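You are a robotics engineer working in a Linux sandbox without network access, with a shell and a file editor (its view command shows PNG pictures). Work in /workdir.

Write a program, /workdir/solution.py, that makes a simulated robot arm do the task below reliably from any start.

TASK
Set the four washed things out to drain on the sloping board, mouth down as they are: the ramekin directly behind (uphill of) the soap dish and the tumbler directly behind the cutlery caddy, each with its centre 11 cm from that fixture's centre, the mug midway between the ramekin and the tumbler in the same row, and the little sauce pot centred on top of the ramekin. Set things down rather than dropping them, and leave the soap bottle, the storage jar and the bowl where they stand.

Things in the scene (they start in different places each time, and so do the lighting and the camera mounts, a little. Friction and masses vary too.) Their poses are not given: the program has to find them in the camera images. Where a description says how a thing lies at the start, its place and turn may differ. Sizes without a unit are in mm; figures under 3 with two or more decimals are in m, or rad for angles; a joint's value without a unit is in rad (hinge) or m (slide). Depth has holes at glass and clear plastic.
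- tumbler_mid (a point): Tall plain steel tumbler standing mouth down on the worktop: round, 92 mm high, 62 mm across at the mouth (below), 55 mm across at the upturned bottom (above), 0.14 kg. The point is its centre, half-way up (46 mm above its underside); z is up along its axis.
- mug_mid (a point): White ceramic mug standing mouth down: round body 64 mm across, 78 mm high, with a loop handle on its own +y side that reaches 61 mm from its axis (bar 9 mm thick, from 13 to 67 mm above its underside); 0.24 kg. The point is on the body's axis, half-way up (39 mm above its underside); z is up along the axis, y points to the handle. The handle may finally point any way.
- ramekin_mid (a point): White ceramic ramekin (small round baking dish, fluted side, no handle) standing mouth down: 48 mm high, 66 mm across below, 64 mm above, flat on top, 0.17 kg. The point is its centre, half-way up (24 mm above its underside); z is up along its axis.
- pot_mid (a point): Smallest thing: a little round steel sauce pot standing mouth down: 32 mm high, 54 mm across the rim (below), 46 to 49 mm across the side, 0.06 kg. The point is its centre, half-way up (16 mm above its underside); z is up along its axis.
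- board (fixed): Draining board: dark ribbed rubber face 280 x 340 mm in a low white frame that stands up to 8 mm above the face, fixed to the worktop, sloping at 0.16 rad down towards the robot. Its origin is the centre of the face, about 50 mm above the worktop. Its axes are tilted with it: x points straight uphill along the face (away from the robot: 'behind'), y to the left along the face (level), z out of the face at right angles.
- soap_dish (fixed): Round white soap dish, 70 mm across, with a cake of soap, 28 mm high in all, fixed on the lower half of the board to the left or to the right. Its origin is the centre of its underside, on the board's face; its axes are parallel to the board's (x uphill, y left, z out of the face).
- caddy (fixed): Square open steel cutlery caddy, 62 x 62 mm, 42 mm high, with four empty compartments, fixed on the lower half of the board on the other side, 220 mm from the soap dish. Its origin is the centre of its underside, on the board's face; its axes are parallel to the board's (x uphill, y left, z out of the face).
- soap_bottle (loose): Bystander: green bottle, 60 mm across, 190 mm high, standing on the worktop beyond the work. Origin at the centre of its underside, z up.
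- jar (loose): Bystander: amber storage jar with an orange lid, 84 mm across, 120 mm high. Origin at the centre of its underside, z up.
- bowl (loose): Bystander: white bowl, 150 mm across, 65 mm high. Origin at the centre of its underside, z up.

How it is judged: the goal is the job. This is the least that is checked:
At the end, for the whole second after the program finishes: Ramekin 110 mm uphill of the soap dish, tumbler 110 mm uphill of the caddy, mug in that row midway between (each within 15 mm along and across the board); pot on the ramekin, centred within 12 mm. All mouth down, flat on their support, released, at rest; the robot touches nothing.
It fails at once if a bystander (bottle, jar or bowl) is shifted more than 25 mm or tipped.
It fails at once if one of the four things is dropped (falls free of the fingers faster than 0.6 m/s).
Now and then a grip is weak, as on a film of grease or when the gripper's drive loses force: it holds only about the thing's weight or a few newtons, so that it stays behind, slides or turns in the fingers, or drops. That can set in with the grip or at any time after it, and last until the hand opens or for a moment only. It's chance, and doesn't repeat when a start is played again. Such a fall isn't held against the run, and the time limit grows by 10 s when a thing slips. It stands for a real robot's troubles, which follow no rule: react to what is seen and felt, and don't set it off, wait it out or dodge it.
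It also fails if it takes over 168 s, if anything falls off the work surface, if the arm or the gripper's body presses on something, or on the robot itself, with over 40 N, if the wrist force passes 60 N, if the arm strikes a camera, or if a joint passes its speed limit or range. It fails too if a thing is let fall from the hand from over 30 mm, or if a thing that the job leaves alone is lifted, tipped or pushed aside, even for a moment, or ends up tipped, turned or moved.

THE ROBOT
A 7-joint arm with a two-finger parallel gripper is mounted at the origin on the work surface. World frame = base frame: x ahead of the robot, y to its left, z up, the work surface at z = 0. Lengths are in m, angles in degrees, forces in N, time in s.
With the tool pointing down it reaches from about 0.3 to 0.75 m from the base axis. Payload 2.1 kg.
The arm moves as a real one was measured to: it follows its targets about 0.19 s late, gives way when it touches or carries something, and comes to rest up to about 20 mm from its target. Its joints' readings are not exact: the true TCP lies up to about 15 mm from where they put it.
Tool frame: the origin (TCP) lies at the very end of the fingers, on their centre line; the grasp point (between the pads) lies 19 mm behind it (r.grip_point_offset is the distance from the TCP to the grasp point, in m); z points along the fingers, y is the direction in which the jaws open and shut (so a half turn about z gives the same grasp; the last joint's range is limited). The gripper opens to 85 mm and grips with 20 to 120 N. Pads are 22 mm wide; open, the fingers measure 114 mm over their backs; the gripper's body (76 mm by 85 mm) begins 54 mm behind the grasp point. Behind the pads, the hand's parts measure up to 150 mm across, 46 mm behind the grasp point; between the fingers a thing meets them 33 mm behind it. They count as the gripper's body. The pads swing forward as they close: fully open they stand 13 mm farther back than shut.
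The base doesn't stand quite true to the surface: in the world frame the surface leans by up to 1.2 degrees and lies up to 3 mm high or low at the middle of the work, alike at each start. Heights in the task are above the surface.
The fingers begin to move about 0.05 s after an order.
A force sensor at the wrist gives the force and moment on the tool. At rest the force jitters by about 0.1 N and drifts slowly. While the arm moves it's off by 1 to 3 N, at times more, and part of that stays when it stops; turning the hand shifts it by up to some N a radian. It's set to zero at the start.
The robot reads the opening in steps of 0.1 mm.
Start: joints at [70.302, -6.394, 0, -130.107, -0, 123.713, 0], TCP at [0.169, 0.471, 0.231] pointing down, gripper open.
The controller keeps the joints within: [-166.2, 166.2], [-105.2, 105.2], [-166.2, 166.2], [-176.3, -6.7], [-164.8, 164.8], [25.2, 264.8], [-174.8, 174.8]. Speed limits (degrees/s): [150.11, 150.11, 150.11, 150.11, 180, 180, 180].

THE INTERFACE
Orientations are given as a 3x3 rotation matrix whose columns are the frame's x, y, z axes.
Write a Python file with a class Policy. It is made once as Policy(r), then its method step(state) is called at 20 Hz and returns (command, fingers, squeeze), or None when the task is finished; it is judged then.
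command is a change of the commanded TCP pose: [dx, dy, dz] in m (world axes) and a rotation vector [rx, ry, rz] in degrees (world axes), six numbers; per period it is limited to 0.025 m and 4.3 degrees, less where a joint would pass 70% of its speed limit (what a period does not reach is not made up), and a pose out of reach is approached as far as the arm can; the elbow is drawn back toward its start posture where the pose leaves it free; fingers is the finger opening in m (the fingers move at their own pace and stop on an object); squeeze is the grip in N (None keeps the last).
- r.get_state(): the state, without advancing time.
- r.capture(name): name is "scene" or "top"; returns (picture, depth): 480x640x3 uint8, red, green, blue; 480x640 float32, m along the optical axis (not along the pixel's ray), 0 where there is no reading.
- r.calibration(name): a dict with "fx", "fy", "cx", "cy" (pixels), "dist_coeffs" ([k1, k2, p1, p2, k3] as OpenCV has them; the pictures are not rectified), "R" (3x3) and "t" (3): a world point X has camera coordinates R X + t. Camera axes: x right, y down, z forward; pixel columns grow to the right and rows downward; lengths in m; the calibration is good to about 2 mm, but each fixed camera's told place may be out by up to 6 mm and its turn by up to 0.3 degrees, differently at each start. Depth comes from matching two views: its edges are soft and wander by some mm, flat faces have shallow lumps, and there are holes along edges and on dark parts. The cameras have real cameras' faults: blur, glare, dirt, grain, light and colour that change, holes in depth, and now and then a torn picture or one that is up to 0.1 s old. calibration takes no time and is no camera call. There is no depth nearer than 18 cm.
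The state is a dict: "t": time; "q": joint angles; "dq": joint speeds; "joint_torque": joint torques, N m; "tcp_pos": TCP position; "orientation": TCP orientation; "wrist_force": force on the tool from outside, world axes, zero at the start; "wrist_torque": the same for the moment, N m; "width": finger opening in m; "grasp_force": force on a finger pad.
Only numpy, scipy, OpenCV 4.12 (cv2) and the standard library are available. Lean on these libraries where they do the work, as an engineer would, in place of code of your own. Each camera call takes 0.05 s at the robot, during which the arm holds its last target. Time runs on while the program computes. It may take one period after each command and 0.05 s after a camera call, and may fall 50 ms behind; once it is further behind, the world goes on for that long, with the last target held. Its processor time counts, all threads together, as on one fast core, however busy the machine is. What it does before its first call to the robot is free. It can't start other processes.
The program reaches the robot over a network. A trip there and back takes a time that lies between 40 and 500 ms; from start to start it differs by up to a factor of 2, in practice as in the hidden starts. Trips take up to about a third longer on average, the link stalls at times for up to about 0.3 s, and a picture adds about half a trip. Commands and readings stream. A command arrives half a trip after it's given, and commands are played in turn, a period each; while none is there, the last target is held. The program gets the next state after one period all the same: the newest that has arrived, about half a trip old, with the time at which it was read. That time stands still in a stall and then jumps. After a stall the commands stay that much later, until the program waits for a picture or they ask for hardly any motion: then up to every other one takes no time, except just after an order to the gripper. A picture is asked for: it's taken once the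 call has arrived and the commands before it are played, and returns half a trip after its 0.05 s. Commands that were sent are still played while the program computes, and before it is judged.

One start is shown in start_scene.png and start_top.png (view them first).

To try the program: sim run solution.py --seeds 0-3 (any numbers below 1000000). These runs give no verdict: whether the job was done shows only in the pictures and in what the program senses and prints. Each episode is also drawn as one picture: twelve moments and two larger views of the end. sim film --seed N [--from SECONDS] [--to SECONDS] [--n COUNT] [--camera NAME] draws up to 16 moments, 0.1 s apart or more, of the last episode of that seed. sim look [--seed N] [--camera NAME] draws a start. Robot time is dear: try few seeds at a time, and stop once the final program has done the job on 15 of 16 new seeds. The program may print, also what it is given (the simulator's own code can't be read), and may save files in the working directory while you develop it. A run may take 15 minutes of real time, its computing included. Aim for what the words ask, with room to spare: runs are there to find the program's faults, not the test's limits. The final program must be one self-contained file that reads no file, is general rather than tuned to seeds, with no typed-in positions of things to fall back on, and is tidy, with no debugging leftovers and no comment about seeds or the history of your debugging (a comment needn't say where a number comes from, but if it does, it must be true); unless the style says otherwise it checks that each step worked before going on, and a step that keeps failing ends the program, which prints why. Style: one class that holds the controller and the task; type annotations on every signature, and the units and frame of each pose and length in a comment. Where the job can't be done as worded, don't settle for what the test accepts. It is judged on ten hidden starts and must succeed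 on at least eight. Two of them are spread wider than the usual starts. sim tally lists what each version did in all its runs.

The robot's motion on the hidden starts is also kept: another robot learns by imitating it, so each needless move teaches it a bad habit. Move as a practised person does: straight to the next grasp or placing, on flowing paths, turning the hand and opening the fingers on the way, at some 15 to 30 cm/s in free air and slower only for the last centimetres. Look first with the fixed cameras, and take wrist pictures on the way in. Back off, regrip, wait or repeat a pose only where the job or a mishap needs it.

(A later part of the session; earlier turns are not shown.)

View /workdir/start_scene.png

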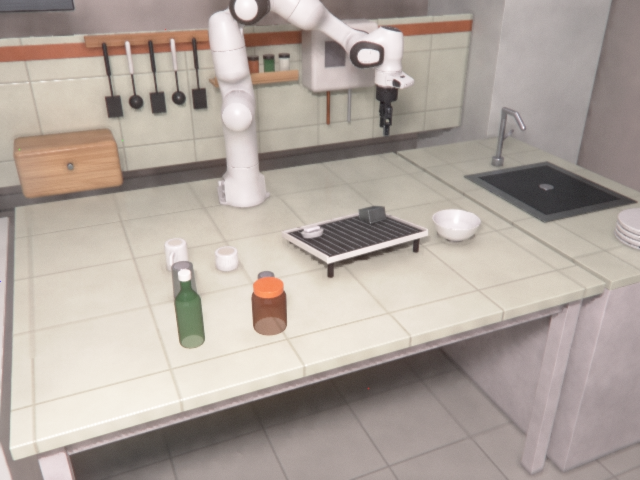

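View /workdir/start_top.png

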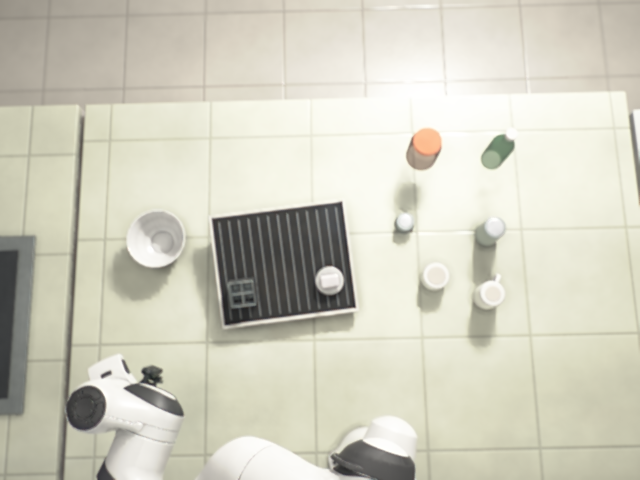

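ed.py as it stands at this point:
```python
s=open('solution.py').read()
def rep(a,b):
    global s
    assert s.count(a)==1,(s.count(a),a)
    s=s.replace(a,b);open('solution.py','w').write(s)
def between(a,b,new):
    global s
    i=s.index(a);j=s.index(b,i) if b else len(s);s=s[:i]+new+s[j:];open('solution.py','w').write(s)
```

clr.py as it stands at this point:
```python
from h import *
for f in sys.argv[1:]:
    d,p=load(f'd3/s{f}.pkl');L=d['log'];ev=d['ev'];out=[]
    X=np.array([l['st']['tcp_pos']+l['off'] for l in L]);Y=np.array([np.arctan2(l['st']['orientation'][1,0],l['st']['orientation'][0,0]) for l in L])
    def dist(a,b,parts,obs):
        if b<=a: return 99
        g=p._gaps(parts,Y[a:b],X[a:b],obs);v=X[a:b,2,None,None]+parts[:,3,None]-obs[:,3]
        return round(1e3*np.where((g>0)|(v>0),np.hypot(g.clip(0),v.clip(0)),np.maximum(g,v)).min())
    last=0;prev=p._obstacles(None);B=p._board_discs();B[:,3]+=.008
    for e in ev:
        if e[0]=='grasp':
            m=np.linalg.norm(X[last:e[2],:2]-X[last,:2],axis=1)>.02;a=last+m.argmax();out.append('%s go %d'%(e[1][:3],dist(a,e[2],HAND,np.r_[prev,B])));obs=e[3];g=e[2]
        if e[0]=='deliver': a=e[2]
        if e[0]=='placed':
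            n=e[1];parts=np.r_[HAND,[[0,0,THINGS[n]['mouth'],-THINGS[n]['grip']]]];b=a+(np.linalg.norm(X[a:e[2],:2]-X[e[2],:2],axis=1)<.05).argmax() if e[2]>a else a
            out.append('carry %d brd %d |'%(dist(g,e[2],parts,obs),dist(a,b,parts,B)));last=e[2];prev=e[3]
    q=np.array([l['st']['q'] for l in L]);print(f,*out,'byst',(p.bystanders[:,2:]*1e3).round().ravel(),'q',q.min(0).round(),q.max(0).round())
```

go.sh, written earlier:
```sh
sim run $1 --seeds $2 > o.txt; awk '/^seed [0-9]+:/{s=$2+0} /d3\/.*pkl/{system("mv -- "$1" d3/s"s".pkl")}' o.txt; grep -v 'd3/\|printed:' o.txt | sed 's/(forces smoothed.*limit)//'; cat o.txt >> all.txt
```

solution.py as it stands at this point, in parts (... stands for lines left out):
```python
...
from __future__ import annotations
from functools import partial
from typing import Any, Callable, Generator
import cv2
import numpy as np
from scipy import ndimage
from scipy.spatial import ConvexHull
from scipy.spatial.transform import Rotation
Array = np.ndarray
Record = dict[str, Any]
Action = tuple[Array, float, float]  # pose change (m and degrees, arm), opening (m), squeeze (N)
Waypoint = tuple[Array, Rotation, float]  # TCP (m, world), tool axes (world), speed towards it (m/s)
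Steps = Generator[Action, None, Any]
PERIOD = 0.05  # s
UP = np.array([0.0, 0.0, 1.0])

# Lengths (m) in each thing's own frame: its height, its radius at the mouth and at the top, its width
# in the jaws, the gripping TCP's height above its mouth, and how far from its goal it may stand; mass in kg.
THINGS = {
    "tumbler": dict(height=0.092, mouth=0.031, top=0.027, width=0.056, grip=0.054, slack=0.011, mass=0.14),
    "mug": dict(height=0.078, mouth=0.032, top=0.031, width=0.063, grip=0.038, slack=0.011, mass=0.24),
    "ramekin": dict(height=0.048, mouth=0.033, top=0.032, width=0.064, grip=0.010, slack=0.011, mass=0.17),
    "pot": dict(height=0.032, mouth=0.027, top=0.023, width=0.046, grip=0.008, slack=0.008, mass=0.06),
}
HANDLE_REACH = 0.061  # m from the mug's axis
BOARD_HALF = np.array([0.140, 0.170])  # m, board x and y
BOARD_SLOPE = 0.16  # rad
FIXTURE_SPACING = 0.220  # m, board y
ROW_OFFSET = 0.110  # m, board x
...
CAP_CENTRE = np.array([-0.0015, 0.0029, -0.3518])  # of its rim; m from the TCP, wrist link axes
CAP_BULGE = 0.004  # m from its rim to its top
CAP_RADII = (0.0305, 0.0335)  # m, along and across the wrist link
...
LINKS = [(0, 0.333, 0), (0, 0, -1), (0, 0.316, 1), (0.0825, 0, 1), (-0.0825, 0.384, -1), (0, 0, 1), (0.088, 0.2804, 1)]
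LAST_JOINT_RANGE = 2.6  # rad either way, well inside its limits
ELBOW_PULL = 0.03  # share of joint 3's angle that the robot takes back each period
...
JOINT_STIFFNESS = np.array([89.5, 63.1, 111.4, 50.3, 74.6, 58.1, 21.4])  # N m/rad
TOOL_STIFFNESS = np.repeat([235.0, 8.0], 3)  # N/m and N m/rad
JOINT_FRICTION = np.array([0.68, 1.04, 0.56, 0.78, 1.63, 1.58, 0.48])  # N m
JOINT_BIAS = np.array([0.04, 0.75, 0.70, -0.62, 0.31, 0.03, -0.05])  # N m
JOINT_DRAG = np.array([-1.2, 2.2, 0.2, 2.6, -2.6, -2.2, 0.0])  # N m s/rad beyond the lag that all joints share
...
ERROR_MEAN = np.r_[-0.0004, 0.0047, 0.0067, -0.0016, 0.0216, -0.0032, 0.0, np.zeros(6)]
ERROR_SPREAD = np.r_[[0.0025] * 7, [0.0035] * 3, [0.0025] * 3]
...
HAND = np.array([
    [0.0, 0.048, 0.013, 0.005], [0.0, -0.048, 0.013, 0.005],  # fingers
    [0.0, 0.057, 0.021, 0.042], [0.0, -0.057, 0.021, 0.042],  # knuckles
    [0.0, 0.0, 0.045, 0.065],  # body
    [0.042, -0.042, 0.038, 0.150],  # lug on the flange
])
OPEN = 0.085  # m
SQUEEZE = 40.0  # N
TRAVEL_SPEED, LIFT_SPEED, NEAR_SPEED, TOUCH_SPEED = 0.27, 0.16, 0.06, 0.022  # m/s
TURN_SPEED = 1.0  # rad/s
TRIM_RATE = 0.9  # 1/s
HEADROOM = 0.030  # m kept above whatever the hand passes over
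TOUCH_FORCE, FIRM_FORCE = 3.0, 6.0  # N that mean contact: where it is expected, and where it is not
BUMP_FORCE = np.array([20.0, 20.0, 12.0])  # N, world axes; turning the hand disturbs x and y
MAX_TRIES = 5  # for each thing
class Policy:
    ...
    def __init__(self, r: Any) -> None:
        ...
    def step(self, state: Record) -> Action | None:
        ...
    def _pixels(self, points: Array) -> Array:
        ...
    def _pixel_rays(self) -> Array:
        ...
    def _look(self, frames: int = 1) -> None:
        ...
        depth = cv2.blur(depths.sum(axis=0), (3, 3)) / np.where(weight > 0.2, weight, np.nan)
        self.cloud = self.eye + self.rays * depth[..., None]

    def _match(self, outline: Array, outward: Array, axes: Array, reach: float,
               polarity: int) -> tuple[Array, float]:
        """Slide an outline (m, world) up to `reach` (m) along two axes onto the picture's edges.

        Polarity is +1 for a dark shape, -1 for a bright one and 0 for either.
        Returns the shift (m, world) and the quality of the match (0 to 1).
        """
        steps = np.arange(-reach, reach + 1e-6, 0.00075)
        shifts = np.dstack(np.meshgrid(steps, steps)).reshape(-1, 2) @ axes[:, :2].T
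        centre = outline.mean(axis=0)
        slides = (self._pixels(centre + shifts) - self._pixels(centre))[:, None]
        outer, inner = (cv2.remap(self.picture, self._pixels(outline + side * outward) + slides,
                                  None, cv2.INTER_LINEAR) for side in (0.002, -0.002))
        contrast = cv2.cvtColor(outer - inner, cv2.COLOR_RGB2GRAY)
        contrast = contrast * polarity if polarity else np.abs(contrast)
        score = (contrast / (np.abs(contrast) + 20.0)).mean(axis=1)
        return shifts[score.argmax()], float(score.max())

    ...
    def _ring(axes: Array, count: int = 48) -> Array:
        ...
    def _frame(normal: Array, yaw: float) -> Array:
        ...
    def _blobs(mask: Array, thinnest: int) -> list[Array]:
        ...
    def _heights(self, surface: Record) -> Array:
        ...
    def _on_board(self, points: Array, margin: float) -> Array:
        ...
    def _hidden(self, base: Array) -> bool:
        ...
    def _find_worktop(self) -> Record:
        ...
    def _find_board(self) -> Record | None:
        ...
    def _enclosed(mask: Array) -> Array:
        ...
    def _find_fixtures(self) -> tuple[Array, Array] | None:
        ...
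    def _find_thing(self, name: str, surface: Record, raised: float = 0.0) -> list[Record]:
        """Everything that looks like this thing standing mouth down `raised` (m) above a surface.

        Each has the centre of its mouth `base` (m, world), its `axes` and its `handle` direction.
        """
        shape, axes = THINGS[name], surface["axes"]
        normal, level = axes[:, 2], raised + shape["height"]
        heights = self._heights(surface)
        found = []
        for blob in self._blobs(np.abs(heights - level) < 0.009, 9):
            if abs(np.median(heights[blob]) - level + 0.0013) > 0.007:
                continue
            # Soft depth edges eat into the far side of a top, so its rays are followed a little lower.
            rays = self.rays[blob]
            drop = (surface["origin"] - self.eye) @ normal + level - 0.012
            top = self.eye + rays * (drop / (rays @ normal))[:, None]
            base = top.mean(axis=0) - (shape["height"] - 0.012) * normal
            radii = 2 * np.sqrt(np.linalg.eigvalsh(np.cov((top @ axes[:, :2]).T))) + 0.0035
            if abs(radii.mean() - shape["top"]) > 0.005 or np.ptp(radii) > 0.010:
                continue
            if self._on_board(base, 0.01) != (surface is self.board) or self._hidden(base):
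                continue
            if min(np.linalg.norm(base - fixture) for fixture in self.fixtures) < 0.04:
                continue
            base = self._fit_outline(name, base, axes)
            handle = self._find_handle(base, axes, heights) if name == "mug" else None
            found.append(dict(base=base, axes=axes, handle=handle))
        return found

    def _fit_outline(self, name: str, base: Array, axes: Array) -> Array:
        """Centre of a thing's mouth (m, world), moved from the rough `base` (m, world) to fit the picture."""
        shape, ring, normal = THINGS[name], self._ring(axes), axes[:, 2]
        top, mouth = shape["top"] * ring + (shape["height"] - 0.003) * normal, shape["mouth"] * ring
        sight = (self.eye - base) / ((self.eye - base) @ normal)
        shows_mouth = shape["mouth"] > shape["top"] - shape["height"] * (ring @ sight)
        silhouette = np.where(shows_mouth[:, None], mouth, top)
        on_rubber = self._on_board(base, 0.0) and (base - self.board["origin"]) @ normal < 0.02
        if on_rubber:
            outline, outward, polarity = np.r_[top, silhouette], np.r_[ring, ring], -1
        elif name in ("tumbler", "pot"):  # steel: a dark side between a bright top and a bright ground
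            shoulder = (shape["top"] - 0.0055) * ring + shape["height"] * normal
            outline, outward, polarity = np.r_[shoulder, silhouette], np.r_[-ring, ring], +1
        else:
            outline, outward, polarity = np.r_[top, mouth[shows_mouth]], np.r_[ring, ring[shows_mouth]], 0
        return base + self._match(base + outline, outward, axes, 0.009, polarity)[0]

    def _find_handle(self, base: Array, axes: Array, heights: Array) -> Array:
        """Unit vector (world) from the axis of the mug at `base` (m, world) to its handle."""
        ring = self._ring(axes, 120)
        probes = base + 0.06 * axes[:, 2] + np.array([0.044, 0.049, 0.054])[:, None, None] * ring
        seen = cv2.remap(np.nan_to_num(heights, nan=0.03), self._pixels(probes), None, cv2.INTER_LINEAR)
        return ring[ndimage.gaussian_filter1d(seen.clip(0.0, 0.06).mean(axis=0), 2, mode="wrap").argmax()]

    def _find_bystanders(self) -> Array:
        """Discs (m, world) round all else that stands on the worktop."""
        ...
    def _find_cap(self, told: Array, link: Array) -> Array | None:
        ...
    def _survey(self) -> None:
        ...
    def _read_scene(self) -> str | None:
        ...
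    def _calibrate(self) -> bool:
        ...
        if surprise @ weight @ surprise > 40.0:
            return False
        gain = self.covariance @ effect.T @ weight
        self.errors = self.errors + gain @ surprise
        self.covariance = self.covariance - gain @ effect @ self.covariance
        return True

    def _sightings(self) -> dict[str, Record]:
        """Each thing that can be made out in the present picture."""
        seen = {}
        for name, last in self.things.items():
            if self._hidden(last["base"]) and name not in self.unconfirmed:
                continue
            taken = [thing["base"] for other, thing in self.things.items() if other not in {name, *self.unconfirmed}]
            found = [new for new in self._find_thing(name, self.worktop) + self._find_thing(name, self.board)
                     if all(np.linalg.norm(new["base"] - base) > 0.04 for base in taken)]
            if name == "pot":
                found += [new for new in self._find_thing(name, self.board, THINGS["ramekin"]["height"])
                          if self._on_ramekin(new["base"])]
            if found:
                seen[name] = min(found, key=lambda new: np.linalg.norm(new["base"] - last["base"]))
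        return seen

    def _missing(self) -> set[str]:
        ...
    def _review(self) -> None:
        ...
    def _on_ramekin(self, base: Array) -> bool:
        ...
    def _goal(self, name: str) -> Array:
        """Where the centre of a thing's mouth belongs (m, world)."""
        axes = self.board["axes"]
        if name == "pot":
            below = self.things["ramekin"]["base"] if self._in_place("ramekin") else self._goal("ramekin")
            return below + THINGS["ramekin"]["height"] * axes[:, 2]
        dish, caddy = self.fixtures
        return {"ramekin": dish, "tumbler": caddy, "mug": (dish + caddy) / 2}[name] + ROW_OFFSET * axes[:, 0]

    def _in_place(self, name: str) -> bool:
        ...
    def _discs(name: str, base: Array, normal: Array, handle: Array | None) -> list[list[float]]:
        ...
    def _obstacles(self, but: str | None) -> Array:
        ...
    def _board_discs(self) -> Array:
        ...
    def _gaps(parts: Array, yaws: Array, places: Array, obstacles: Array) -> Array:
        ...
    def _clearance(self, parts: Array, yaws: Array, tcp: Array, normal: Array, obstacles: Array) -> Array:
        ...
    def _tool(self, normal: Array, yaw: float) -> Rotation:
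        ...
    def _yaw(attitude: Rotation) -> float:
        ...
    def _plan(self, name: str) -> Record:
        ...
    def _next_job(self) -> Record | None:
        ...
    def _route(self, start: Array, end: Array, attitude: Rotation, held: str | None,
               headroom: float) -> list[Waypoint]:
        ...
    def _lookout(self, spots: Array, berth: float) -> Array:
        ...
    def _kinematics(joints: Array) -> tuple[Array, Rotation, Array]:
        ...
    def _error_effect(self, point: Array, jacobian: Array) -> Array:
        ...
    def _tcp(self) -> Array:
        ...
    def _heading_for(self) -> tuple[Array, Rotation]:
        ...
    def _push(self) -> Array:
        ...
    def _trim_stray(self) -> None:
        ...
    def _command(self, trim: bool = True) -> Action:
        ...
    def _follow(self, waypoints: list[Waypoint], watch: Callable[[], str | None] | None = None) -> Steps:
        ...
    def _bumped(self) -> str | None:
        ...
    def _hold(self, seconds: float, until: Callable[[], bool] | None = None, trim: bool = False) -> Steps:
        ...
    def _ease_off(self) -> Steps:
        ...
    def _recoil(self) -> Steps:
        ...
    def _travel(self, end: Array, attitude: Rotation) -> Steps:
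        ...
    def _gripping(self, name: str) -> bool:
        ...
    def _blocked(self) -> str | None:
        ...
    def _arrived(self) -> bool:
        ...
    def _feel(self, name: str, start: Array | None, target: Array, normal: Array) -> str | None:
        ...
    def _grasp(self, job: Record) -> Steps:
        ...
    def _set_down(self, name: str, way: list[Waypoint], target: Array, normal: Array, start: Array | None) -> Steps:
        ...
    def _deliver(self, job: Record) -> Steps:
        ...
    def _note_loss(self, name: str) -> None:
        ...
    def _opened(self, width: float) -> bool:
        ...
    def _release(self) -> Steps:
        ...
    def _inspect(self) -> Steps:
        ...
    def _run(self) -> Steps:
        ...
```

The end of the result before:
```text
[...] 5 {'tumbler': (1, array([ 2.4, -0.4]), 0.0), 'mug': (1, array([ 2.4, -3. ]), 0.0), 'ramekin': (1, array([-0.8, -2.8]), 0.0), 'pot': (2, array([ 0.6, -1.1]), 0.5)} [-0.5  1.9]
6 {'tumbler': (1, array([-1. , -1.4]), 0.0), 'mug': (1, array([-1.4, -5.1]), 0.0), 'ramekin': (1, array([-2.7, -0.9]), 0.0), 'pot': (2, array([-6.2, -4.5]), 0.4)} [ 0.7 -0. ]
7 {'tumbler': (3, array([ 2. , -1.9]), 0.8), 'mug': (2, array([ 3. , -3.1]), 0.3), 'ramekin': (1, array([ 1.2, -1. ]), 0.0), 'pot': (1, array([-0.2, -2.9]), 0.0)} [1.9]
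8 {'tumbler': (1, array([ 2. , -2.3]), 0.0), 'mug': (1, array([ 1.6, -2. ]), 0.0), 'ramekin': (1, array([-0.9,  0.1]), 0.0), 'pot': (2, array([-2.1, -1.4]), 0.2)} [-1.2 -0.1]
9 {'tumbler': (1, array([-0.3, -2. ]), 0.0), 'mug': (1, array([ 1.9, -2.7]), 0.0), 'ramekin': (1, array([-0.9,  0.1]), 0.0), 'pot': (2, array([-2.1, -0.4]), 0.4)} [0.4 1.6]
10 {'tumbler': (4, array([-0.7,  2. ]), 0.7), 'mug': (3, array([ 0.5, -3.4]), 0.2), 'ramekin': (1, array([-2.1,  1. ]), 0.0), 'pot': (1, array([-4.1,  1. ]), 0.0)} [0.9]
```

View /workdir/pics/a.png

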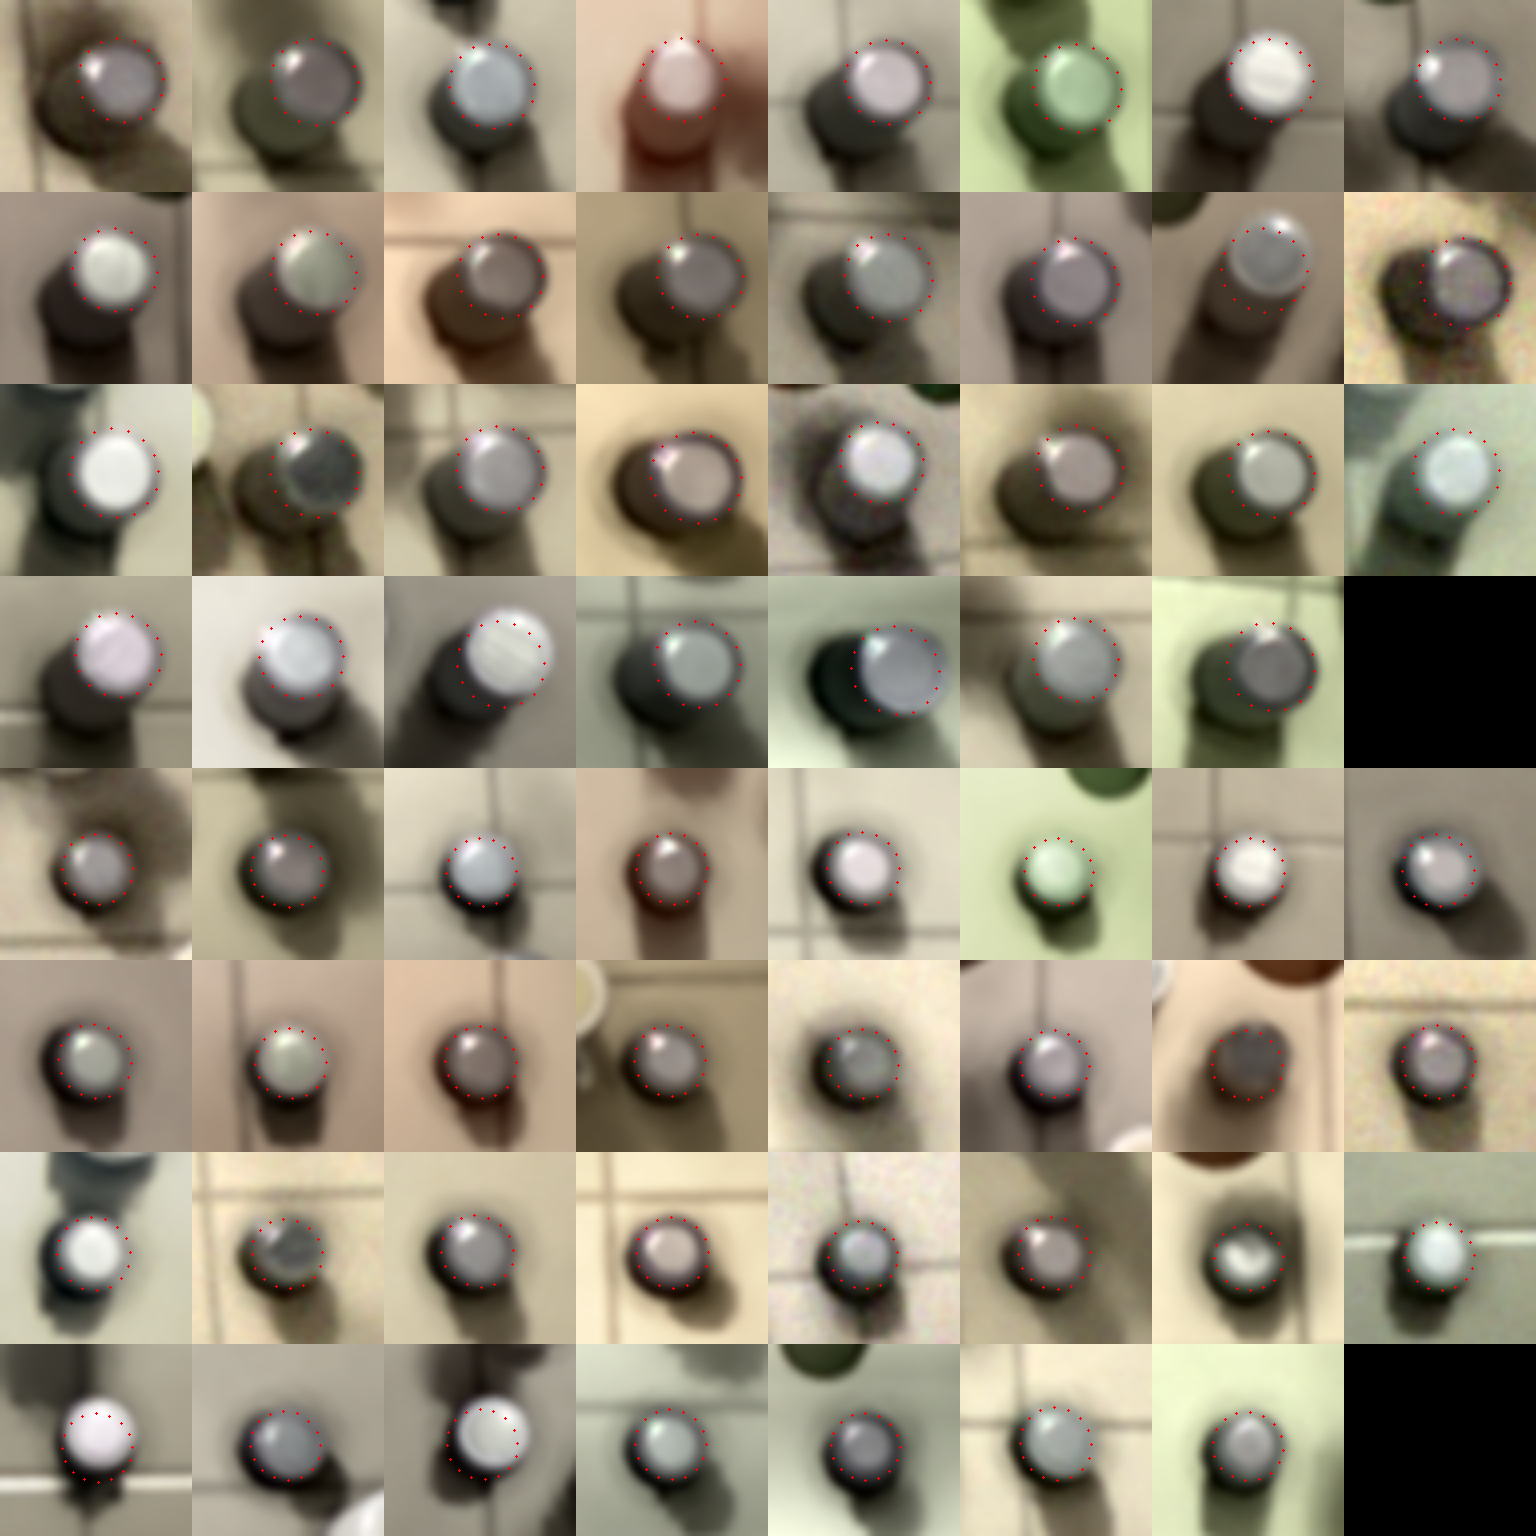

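```bash
cd /workdir; python3 - <<'E'
from ed import *
between("    def _fit_outline(","    def _find_handle(",'''    def _fit_outline(self, name: str, base: Array, axes: Array) -> Array:
        """Centre of a thing's mouth (m, world), moved from the rough `base` (m, world) to fit the picture."""
        shape, ring, normal = THINGS[name], self._ring(axes), axes[:, 2]
        top, mouth = shape["top"] * ring + (shape["height"] - 0.003) * normal, shape["mouth"] * ring
        shoulder = (shape["top"] - 0.004) * ring + (shape["height"] - 0.001) * normal
        near = ring @ (self.eye - base) > 0
        whole = np.ones_like(near)
        # Each edge is a circle, the part of it to use, and its polarity.
        if not self._on_board(base, 0.0):
            steel = name in ("tumbler", "pot")
            edges = [(top, ~near, 0), (shoulder if steel else top, near, -1), (mouth, near, int(steel))]
        elif (base - self.board["origin"]) @ normal < 0.02:  # bright on the dark rubber
            edges = [(top, whole, -1), (mouth, near, -1)]
        else:  # a dark side between its own bright top and the white ramekin
            edges = [(shoulder, whole, -1), (0.96 * mouth + 0.003 * normal, whole, +1)]
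        outline = np.vstack([circle[part] for circle, part, _ in edges])
        outward = np.vstack([ring[part] for _, part, _ in edges])
        polarity = np.concatenate([np.full(part.sum(), sign) for _, part, sign in edges])
        return base + self._match(base + outline, outward, axes, 0.009, polarity, pull=0.08)[0]

''')
rep("polarity: int) ->","polarity: int | Array, pull: float = 0.0) ->")
rep("and 0 for either.\n","and 0 for either.\n        `pull` is the quality that a shift by the whole reach costs.\n")
rep("contrast * polarity if polarity else np.abs(contrast)","np.where(polarity == 0, np.abs(contrast), contrast * polarity)")
rep("+ 20.0)).mean(axis=1)","+ 20.0)).mean(axis=1) - pull * (shifts ** 2).sum(axis=1) / reach ** 2")
rep('> 0.005 or np.ptp(radii) > 0.010','> 0.0075 or np.ptp(radii) > 0.014')
rep("slack=0.008","slack=0.009")
E
python3 t5.py | grep -v "^1[12]. {"
```

View /workdir/pics/a.png

```text
102 [4.8 0.9 0.6 0.8]
103 [4.2 0.5 0.6 0.8]
105 [0.6 0.7 0.6 7.5]
107 [2.3 0.3 0.6 0.4]
116 [1.5 0.4 0.9 3.4]
120 [2.6 0.8 1.  0.6]
126 [1.1 1.1 0.8 2. ]
tumbler 93 [-4.1  0.7 -5.2 -7.2 -4.6] [ 3.1 10.2  2.8  3.2  6.8] [1.3 2.1 1.6 2.  2.4]
mug 93 [-3.6  0.2 -5.4 -2.  -5.6] [1.6 8.5 2.3 4.5 3.9] [1.2 1.7 1.9 1.4 1.9]
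ramekin 93 [-4.6  0.5 -5.7 -3.2 -3.2] [3.5 7.5 2.  4.6 6.3] [1.6 1.7 1.5 1.7 1.9]
pot 92 [-2.   0.5 -4.3 -7.2 -4.3] [4.5 9.  1.2 4.5 5.6] [1.4 1.9 1.4 2.4 2. ]
3 {'tumbler': (3, array([-1.5,  2.3]), 0.6), 'mug': (2, array([-0.7, -2.4]), 0.7), 'ramekin': (1, array([-3.4, -0.9]), 0.0), 'pot': (1, array([-4.2,  3.1]), 0.0)} [1.4]
4 {'tumbler': (4, array([-0.5,  0.9]), 1.5), 'mug': (1, array([-2. , -1.4]), 0.0), 'ramekin': (1, array([ 0.6, -1.5]), 0.0), 'pot': (1, array([-1.6, -4.6]), 0.0)} [-0.7  0.7]
5 {'tumbler': (1, array([ 1.6, -0.4]), 0.0), 'mug': (1, array([ 1.7, -3. ]), 0.0), 'ramekin': (1, array([-1.6, -3.5]), 0.0), 'pot': (2, array([ 0.2, -1.9]), 0.2)} [-0.5  1.9]
6 {'tumbler': (1, array([-1.8, -1.4]), 0.0), 'mug': (1, array([-2.2, -4.3]), 0.0), 'ramekin': (1, array([-3.4, -0.9]), 0.0), 'pot': (2, array([-6.9, -5.2]), 0.4)} [ 0.7 -0. ]
7 {'tumbler': (3, array([ 1.5, -1.6]), 2.2), 'mug': (2, array([ 1.9, -3.5]), 0.8), 'ramekin': (1, array([ 1.2, -1. ]), 0.0), 'pot': (1, array([-0.2, -2.9]), 0.0)} [1.9]
8 {'tumbler': (1, array([ 2. , -2.3]), 0.0), 'mug': (1, array([ 0.8, -2. ]), 0.0), 'ramekin': (1, array([-1.6, -0.6]), 0.0), 'pot': (2, array([-2.9, -2.1]), 0.2)} [-1.2 -0.1]
9 {'tumbler': (1, array([-1.1, -2. ]), 0.0), 'mug': (1, array([ 1.1, -2.7]), 0.0), 'ramekin': (1, array([-0.9,  0.1]), 0.0), 'pot': (2, array([-2.1, -0.4]), 0.4)} [0.4 1.6]
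10 {'tumbler': (4, array([-0.2,  2. ]), 2.6), 'mug': (3, array([-0.2, -4.1]), 0.2), 'ramekin': (1, array([-2.1,  0.2]), 0.0), 'pot': (1, array([-4.1,  1. ]), 0.0)} [0.9]
```

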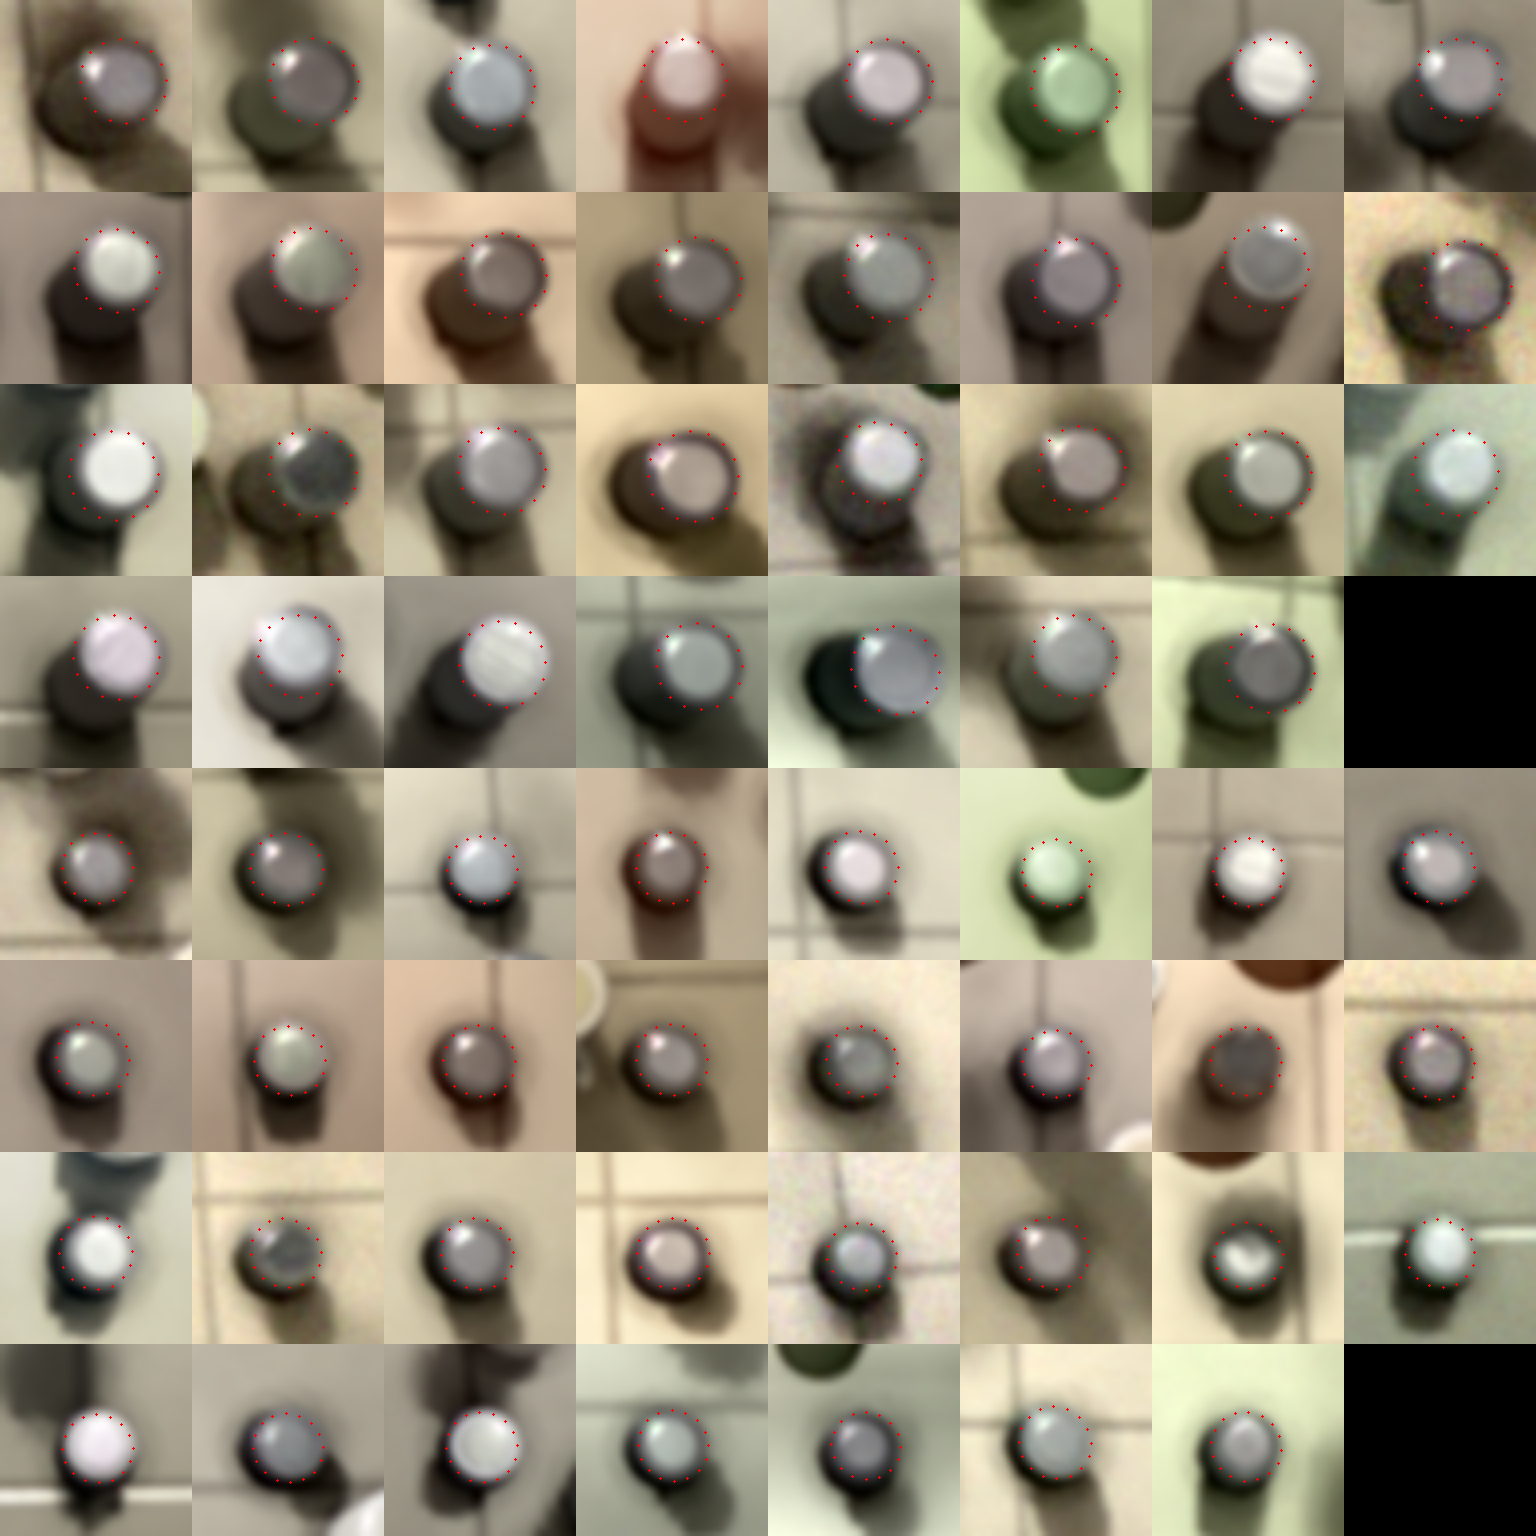

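```bash
cd /workdir; python3 - <<'E'
from ed import *
between("            taken = [","            if name == \"pot\":\n                found +=",'''            found = [new for new in self._find_thing(name, self.worktop) + self._find_thing(name, self.board)
                     if not self._taken(new["base"], name)]
''')
rep('''    def _sightings(''','''    def _taken(self, base: Array, name: str) -> bool:
        """Whether what stands at `base` (m, world) is more likely another thing than the named one."""
        gaps = {other: np.linalg.norm(thing["base"] - base) for other, thing in self.things.items()}
        return bool(min(gaps.values()) < min(0.04, gaps[name] - 0.005))

    def _sightings(''')
E
cat solution.py dbg.py > dev.py; for s in 110-111 114 129; do bash go.sh dev.py $s; done; python3 clr.py 110 111 114 129
cat > inj.py <<'E'

B2=Policy
class Policy(B2):
    def step(s,st):
        dl=[e for e in s.ev if e[0]=='deliver']
        if dl:
            k=len(s.log)-dl[-1][2];st=dict(st)
            if len(dl)==1 and 6<k<12: st['grasp_force']=20.
            if len(dl)==2 and 35<k<39: st['wrist_force']=st['wrist_force']+[0,-25,0]
            if len(dl)==3 and 1<k<12:
                st['grasp_force']=45.;a=super().step(st);return a[0],.085,a[2]
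            if len(dl)==3 and 12<=k<22:
                st['grasp_force']=45.
                if k>19: st['width']=.04
                a=super().step(st);return a[0],.085,a[2]
        return super().step(st)
E
cat dev.py inj.py > cal.py; bash go.sh cal.py 101
```

```text
seed 110: ran (46.33 s, 0.25 s of it while the program computed)
  peaks : {'wrist_N': 10.28, 'joint_speed': 0.25}
    7.8 grasp mug None [ 422.8 -447.6   -2.5] yaw 65>55 clr 27 err [ 0.8 -1.   0. ] w 63.2
    12.7   place mug None [ 0.2 -1.7 -1.1] w 63.2
    18.4 grasp tumbler None [ 547.5 -292.5   -6. ] yaw 50>50 clr 34 err [ 0.5 -0.2  0.4] w 55.7
    22.1   place tumbler None [ 0.1  0.8 -1. ] w 55.7
    27.4 grasp ramekin None [ 691.2 -162.2   -9.6] yaw -20>-40 clr 12 err [ 1.8 -0.2  3. ] w 63.9
    32.0   place ramekin None [ 1.3 -1.7 -0.9] w 63.9
    38.2 grasp pot None [ 421.4 -198.9   -4.3] yaw -35>-30 clr 26 err [2.3 0.4 2.7] w 46.2
    42.6   place pot None [ 2.8 -2.  -0.6] w 46.2
    All four things are in place.
    END {'tumbler': [1.7, -0.2], 'mug': [-0.6, -1.9], 'ramekin': [-0.7, 0.9], 'pot': [0.8, -0.4]} cal [ 0.7  4.5  2.2  0.8 -0.5 -2.1 -0.1 -5.2 -2.2 -2.3  0.2  4.2  0.7]
seed 111: ran (44.79 s, 0.28 s of it while the program computed)
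  peaks : {'wrist_N': 9.84, 'joint_speed': 0.38}
    8.0 grasp tumbler None [ 501.  -395.3    9. ] yaw 60>55 clr 34 err [ 1.2 -1.3 -0.5] w 55.3
    11.5   place tumbler None [-0.9  0.9 -0.3] w 55.3
    17.0 grasp ramekin None [ 660.4 -212.4    5.2] yaw -10>-10 clr 16 err [ 1.1 -0.6  1.8] w 63.6
    21.1   place ramekin None [ 0.3  0.3 -0.6] w 63.6
    27.0 grasp pot None [ 380.6 -301.6   10. ] yaw 50>50 clr 13 err [2.1 0.2 2.4] w 45.5
    31.2   place pot None [2.1 1.5 0.1] w 45.5
    36.6 grasp mug None [ 420.6 -221.5    8.8] yaw 35>45 clr 3 err [ 1.3 -0.   1.1] w 62.6
    40.9   place mug None [ 0.7  1.7 -0.5] w 62.6
    All four things are in place.
    END {'tumbler': [-2.9, -1.0], 'mug': [-2.2, 0.6], 'ramekin': [1.6, -2.5], 'pot': [-1.0, -0.0]} cal [-1.2 -1.5 -1.4 -0.9  0.3  1.   0.   0.5 -3.   1.9 -2.2  0.2 -0.8]
seed 110 drawn, picture: /workdir/pics/film_62_110.png
seed 111 drawn, picture: /workdir/pics/film_62_111.png
2 run
seed 114: ran (49.49 s, 0.27 s of it while the program computed)
  peaks : {'wrist_N': 9.62, 'joint_speed': 0.32}
    8.2 grasp ramekin None [ 477.7 -412.4   11.3] yaw 60>60 clr 28 err [ 1.1 -1.1  0.3] w 63.7
    13.2   place ramekin None [-0.5 -1.9  1.1] w 63.7
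    19.6 grasp mug None [ 370.7 -291.    11.8] yaw 55>55 clr 36 err [ 1.1  0.5 -0.4] w 63.0
    24.1   place mug None [ 2.4 -1.1  1.8] w 63.0
    30.1 grasp tumbler None [ 677.4 -180.     6.5] yaw 50>50 clr 16 err [1.3 0.1 0.6] w 55.5
    34.7   place tumbler None [-0.6  2.2  0.4] w 55.5
    40.6 grasp pot None [ 642.3 -273.6    7.8] yaw 15>-20 clr 11 err [ 1.  -0.6  2.6] w 45.9
    45.4   place pot None [ 1.7 -0.6  1.3] w 45.7
    All four things are in place.
    END {'tumbler': [-1.0, 1.5], 'mug': [-3.1, -3.8], 'ramekin': [-4.3, -4.2], 'pot': [-1.2, -1.2]} cal [ 0.5 -2.7 -1.  -0.4  0.3  0.8  0.  -3.2 -3.5  3.2 -2.7  0.9  0.8]
seed 114 drawn, picture: /workdir/pics/film_63_114.png
1 run
seed 129: ran (44.25 s, 0.38 s of it while the program computed)
  peaks : {'wrist_N': 12.49, 'joint_speed': 0.38}
    8.0 grasp tumbler None [ 376.  -428.3    7.8] yaw 65>65 clr 34 err [ 1.  -1.   0.4] w 55.6
    12.7   place tumbler None [-0.5 -0.8  0.8] w 55.6
    18.6 grasp mug None [ 378.7 -241.     6.2] yaw 110>105 clr 26 err [0.9 0.6 0.9] w 63.0
    22.2   place mug None [1.3 0.2 0.5] w 63.0
    27.6 grasp ramekin None [ 575.9 -247.3    3. ] yaw 90>85 clr 16 err [ 1.8 -0.4  2.1] w 63.7
    30.8   place ramekin None [-0.4 -0.2 -0.6] w 63.7
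    36.3 grasp pot None [ 690.5 -138.5    0.1] yaw 15>40 clr 9 err [ 1.9 -0.3  2.6] w 45.9
    39.7   place pot None [ 1.8  1.9 -0.8] w 45.9
    All four things are in place.
    END {'tumbler': [-4.9, -4.8], 'mug': [0.0, -2.4], 'ramekin': [-2.3, 0.8], 'pot': [-0.3, 1.6]} cal [ 1.1  0.2  1.7  0.9 -0.4 -0.7 -0.  -2.2  1.3  1.5 -0.8  1.   0.8]
seed 129 drawn, picture: /workdir/pics/film_64_129.png
1 run
110 mug go 28 carry 34 brd 42 | tum go 28 carry 27 brd 28 | ram go 19 carry 10 brd 50 | pot go 26 carry 2 brd 70 | byst [ 82.  45.  33.   5.  47. 116.  33.  76.  21. 178.  33. 138.] q [ -37.  -20.  -35. -149.  -14.  123. -119.] [ 70.  49.  14. -82.  12. 157.  75.]
111 tum go 32 carry 27 brd 33 | ram go 18 carry 11 brd 19 | pot go 24 carry 3 brd 69 | mug go 27 carry 14 brd -5 | byst [ 82.  57.  33.  17.  47. 127.  33.  87.  24. 194.  33. 154.] q [ -29.  -21.  -34. -150.  -11.  124. -105.] [ 70.  43.  19. -91.  11. 158.  31.]
114 ram go 29 carry 26 brd 34 | mug go 28 carry 37 brd 60 | tum go 25 carry 12 brd 71 | pot go 15 carry 4 brd 93 | byst [ 81.  51.  33.  11.  45. 128.  33.  88.  23. 196.  33. 156.] q [ -32.  -20.  -34. -150.  -11.  108. -108.] [ 70.  44.  10. -80.  12. 153.  58.]
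129 tum go 28 carry 25 brd 41 | mug go 29 carry 33 brd 32 | ram go 28 carry 13 brd 26 | pot go 16 carry 2 brd 40 | byst [ 82.  55.  33.  15.  46. 124.  33.  84.  20. 192.  33. 152.] q [ -37.  -19.  -37. -149.  -13.  124. -142.] [ 70.  46.  23. -86.   8. 156.   0.]
seed 101: ran (70.34 s, 0.48 s of it while the program computed)
  peaks : {'wrist_N': 11.36, 'joint_speed': 0.27}
    8.3 grasp tumbler None [ 551.1 -371.2    1.9] yaw 65>65 clr 34 err [ 0.9 -0.9 -1.4] w 55.9
    10.3   place tumbler the grip went slack, so it was put back [ -69.8 -699.2  -47.2] w 55.9
    tumbler: the grip went slack, so it was put back
    18.5 grasp tumbler None [ 552.2 -371.7    1.9] yaw 60>60 clr 34 err [ 0.5  0.3 -1.6] w 55.7
    27.3   place tumbler None [ 2.  -0.8  0.6] w 55.7
    34.1 grasp mug None [ 338.  -279.3    3.6] yaw 65>45 clr 26 err [ 0.6  0.7 -0.1] w 63.3
    35.1   place mug it slipped out of the fingers [-249.3 -460.7   17.9] w 40.0
    mug: it slipped out of the fingers
    42.8 grasp mug None [ 339.  -278.5    3.6] yaw 65>45 clr 25 err [ 0.3  0.2 -0.7] w 63.2
    47.0   place mug None [ 2.6 -1.7  0.7] w 63.1
    53.0 grasp ramekin None [ 538.7 -266.     1.2] yaw 55>65 clr 16 err [1.  0.4 0.5] w 63.9
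    56.5   place ramekin None [0.2 1.1 0.2] w 63.9
    62.6 grasp pot None [ 447.7 -375.2    3.1] yaw 65>70 clr 26 err [ 2.  -1.3  1.9] w 46.1
    66.4   place pot None [ 0.8 -0.6  4.4] w 45.3
    All four things are in place.
    END {'tumbler': [0.0, -1.6], 'mug': [1.9, -2.9], 'ramekin': [-1.9, -0.2], 'pot': [-1.1, -1.1]} cal [-0.   0.   1.5  0.8 -0.6 -1.1 -0.   0.   2.2 -1.6 -2.4 -0.3 -0.3]
seed 101 drawn, picture: /workdir/pics/film_65_101.png
1 run
```

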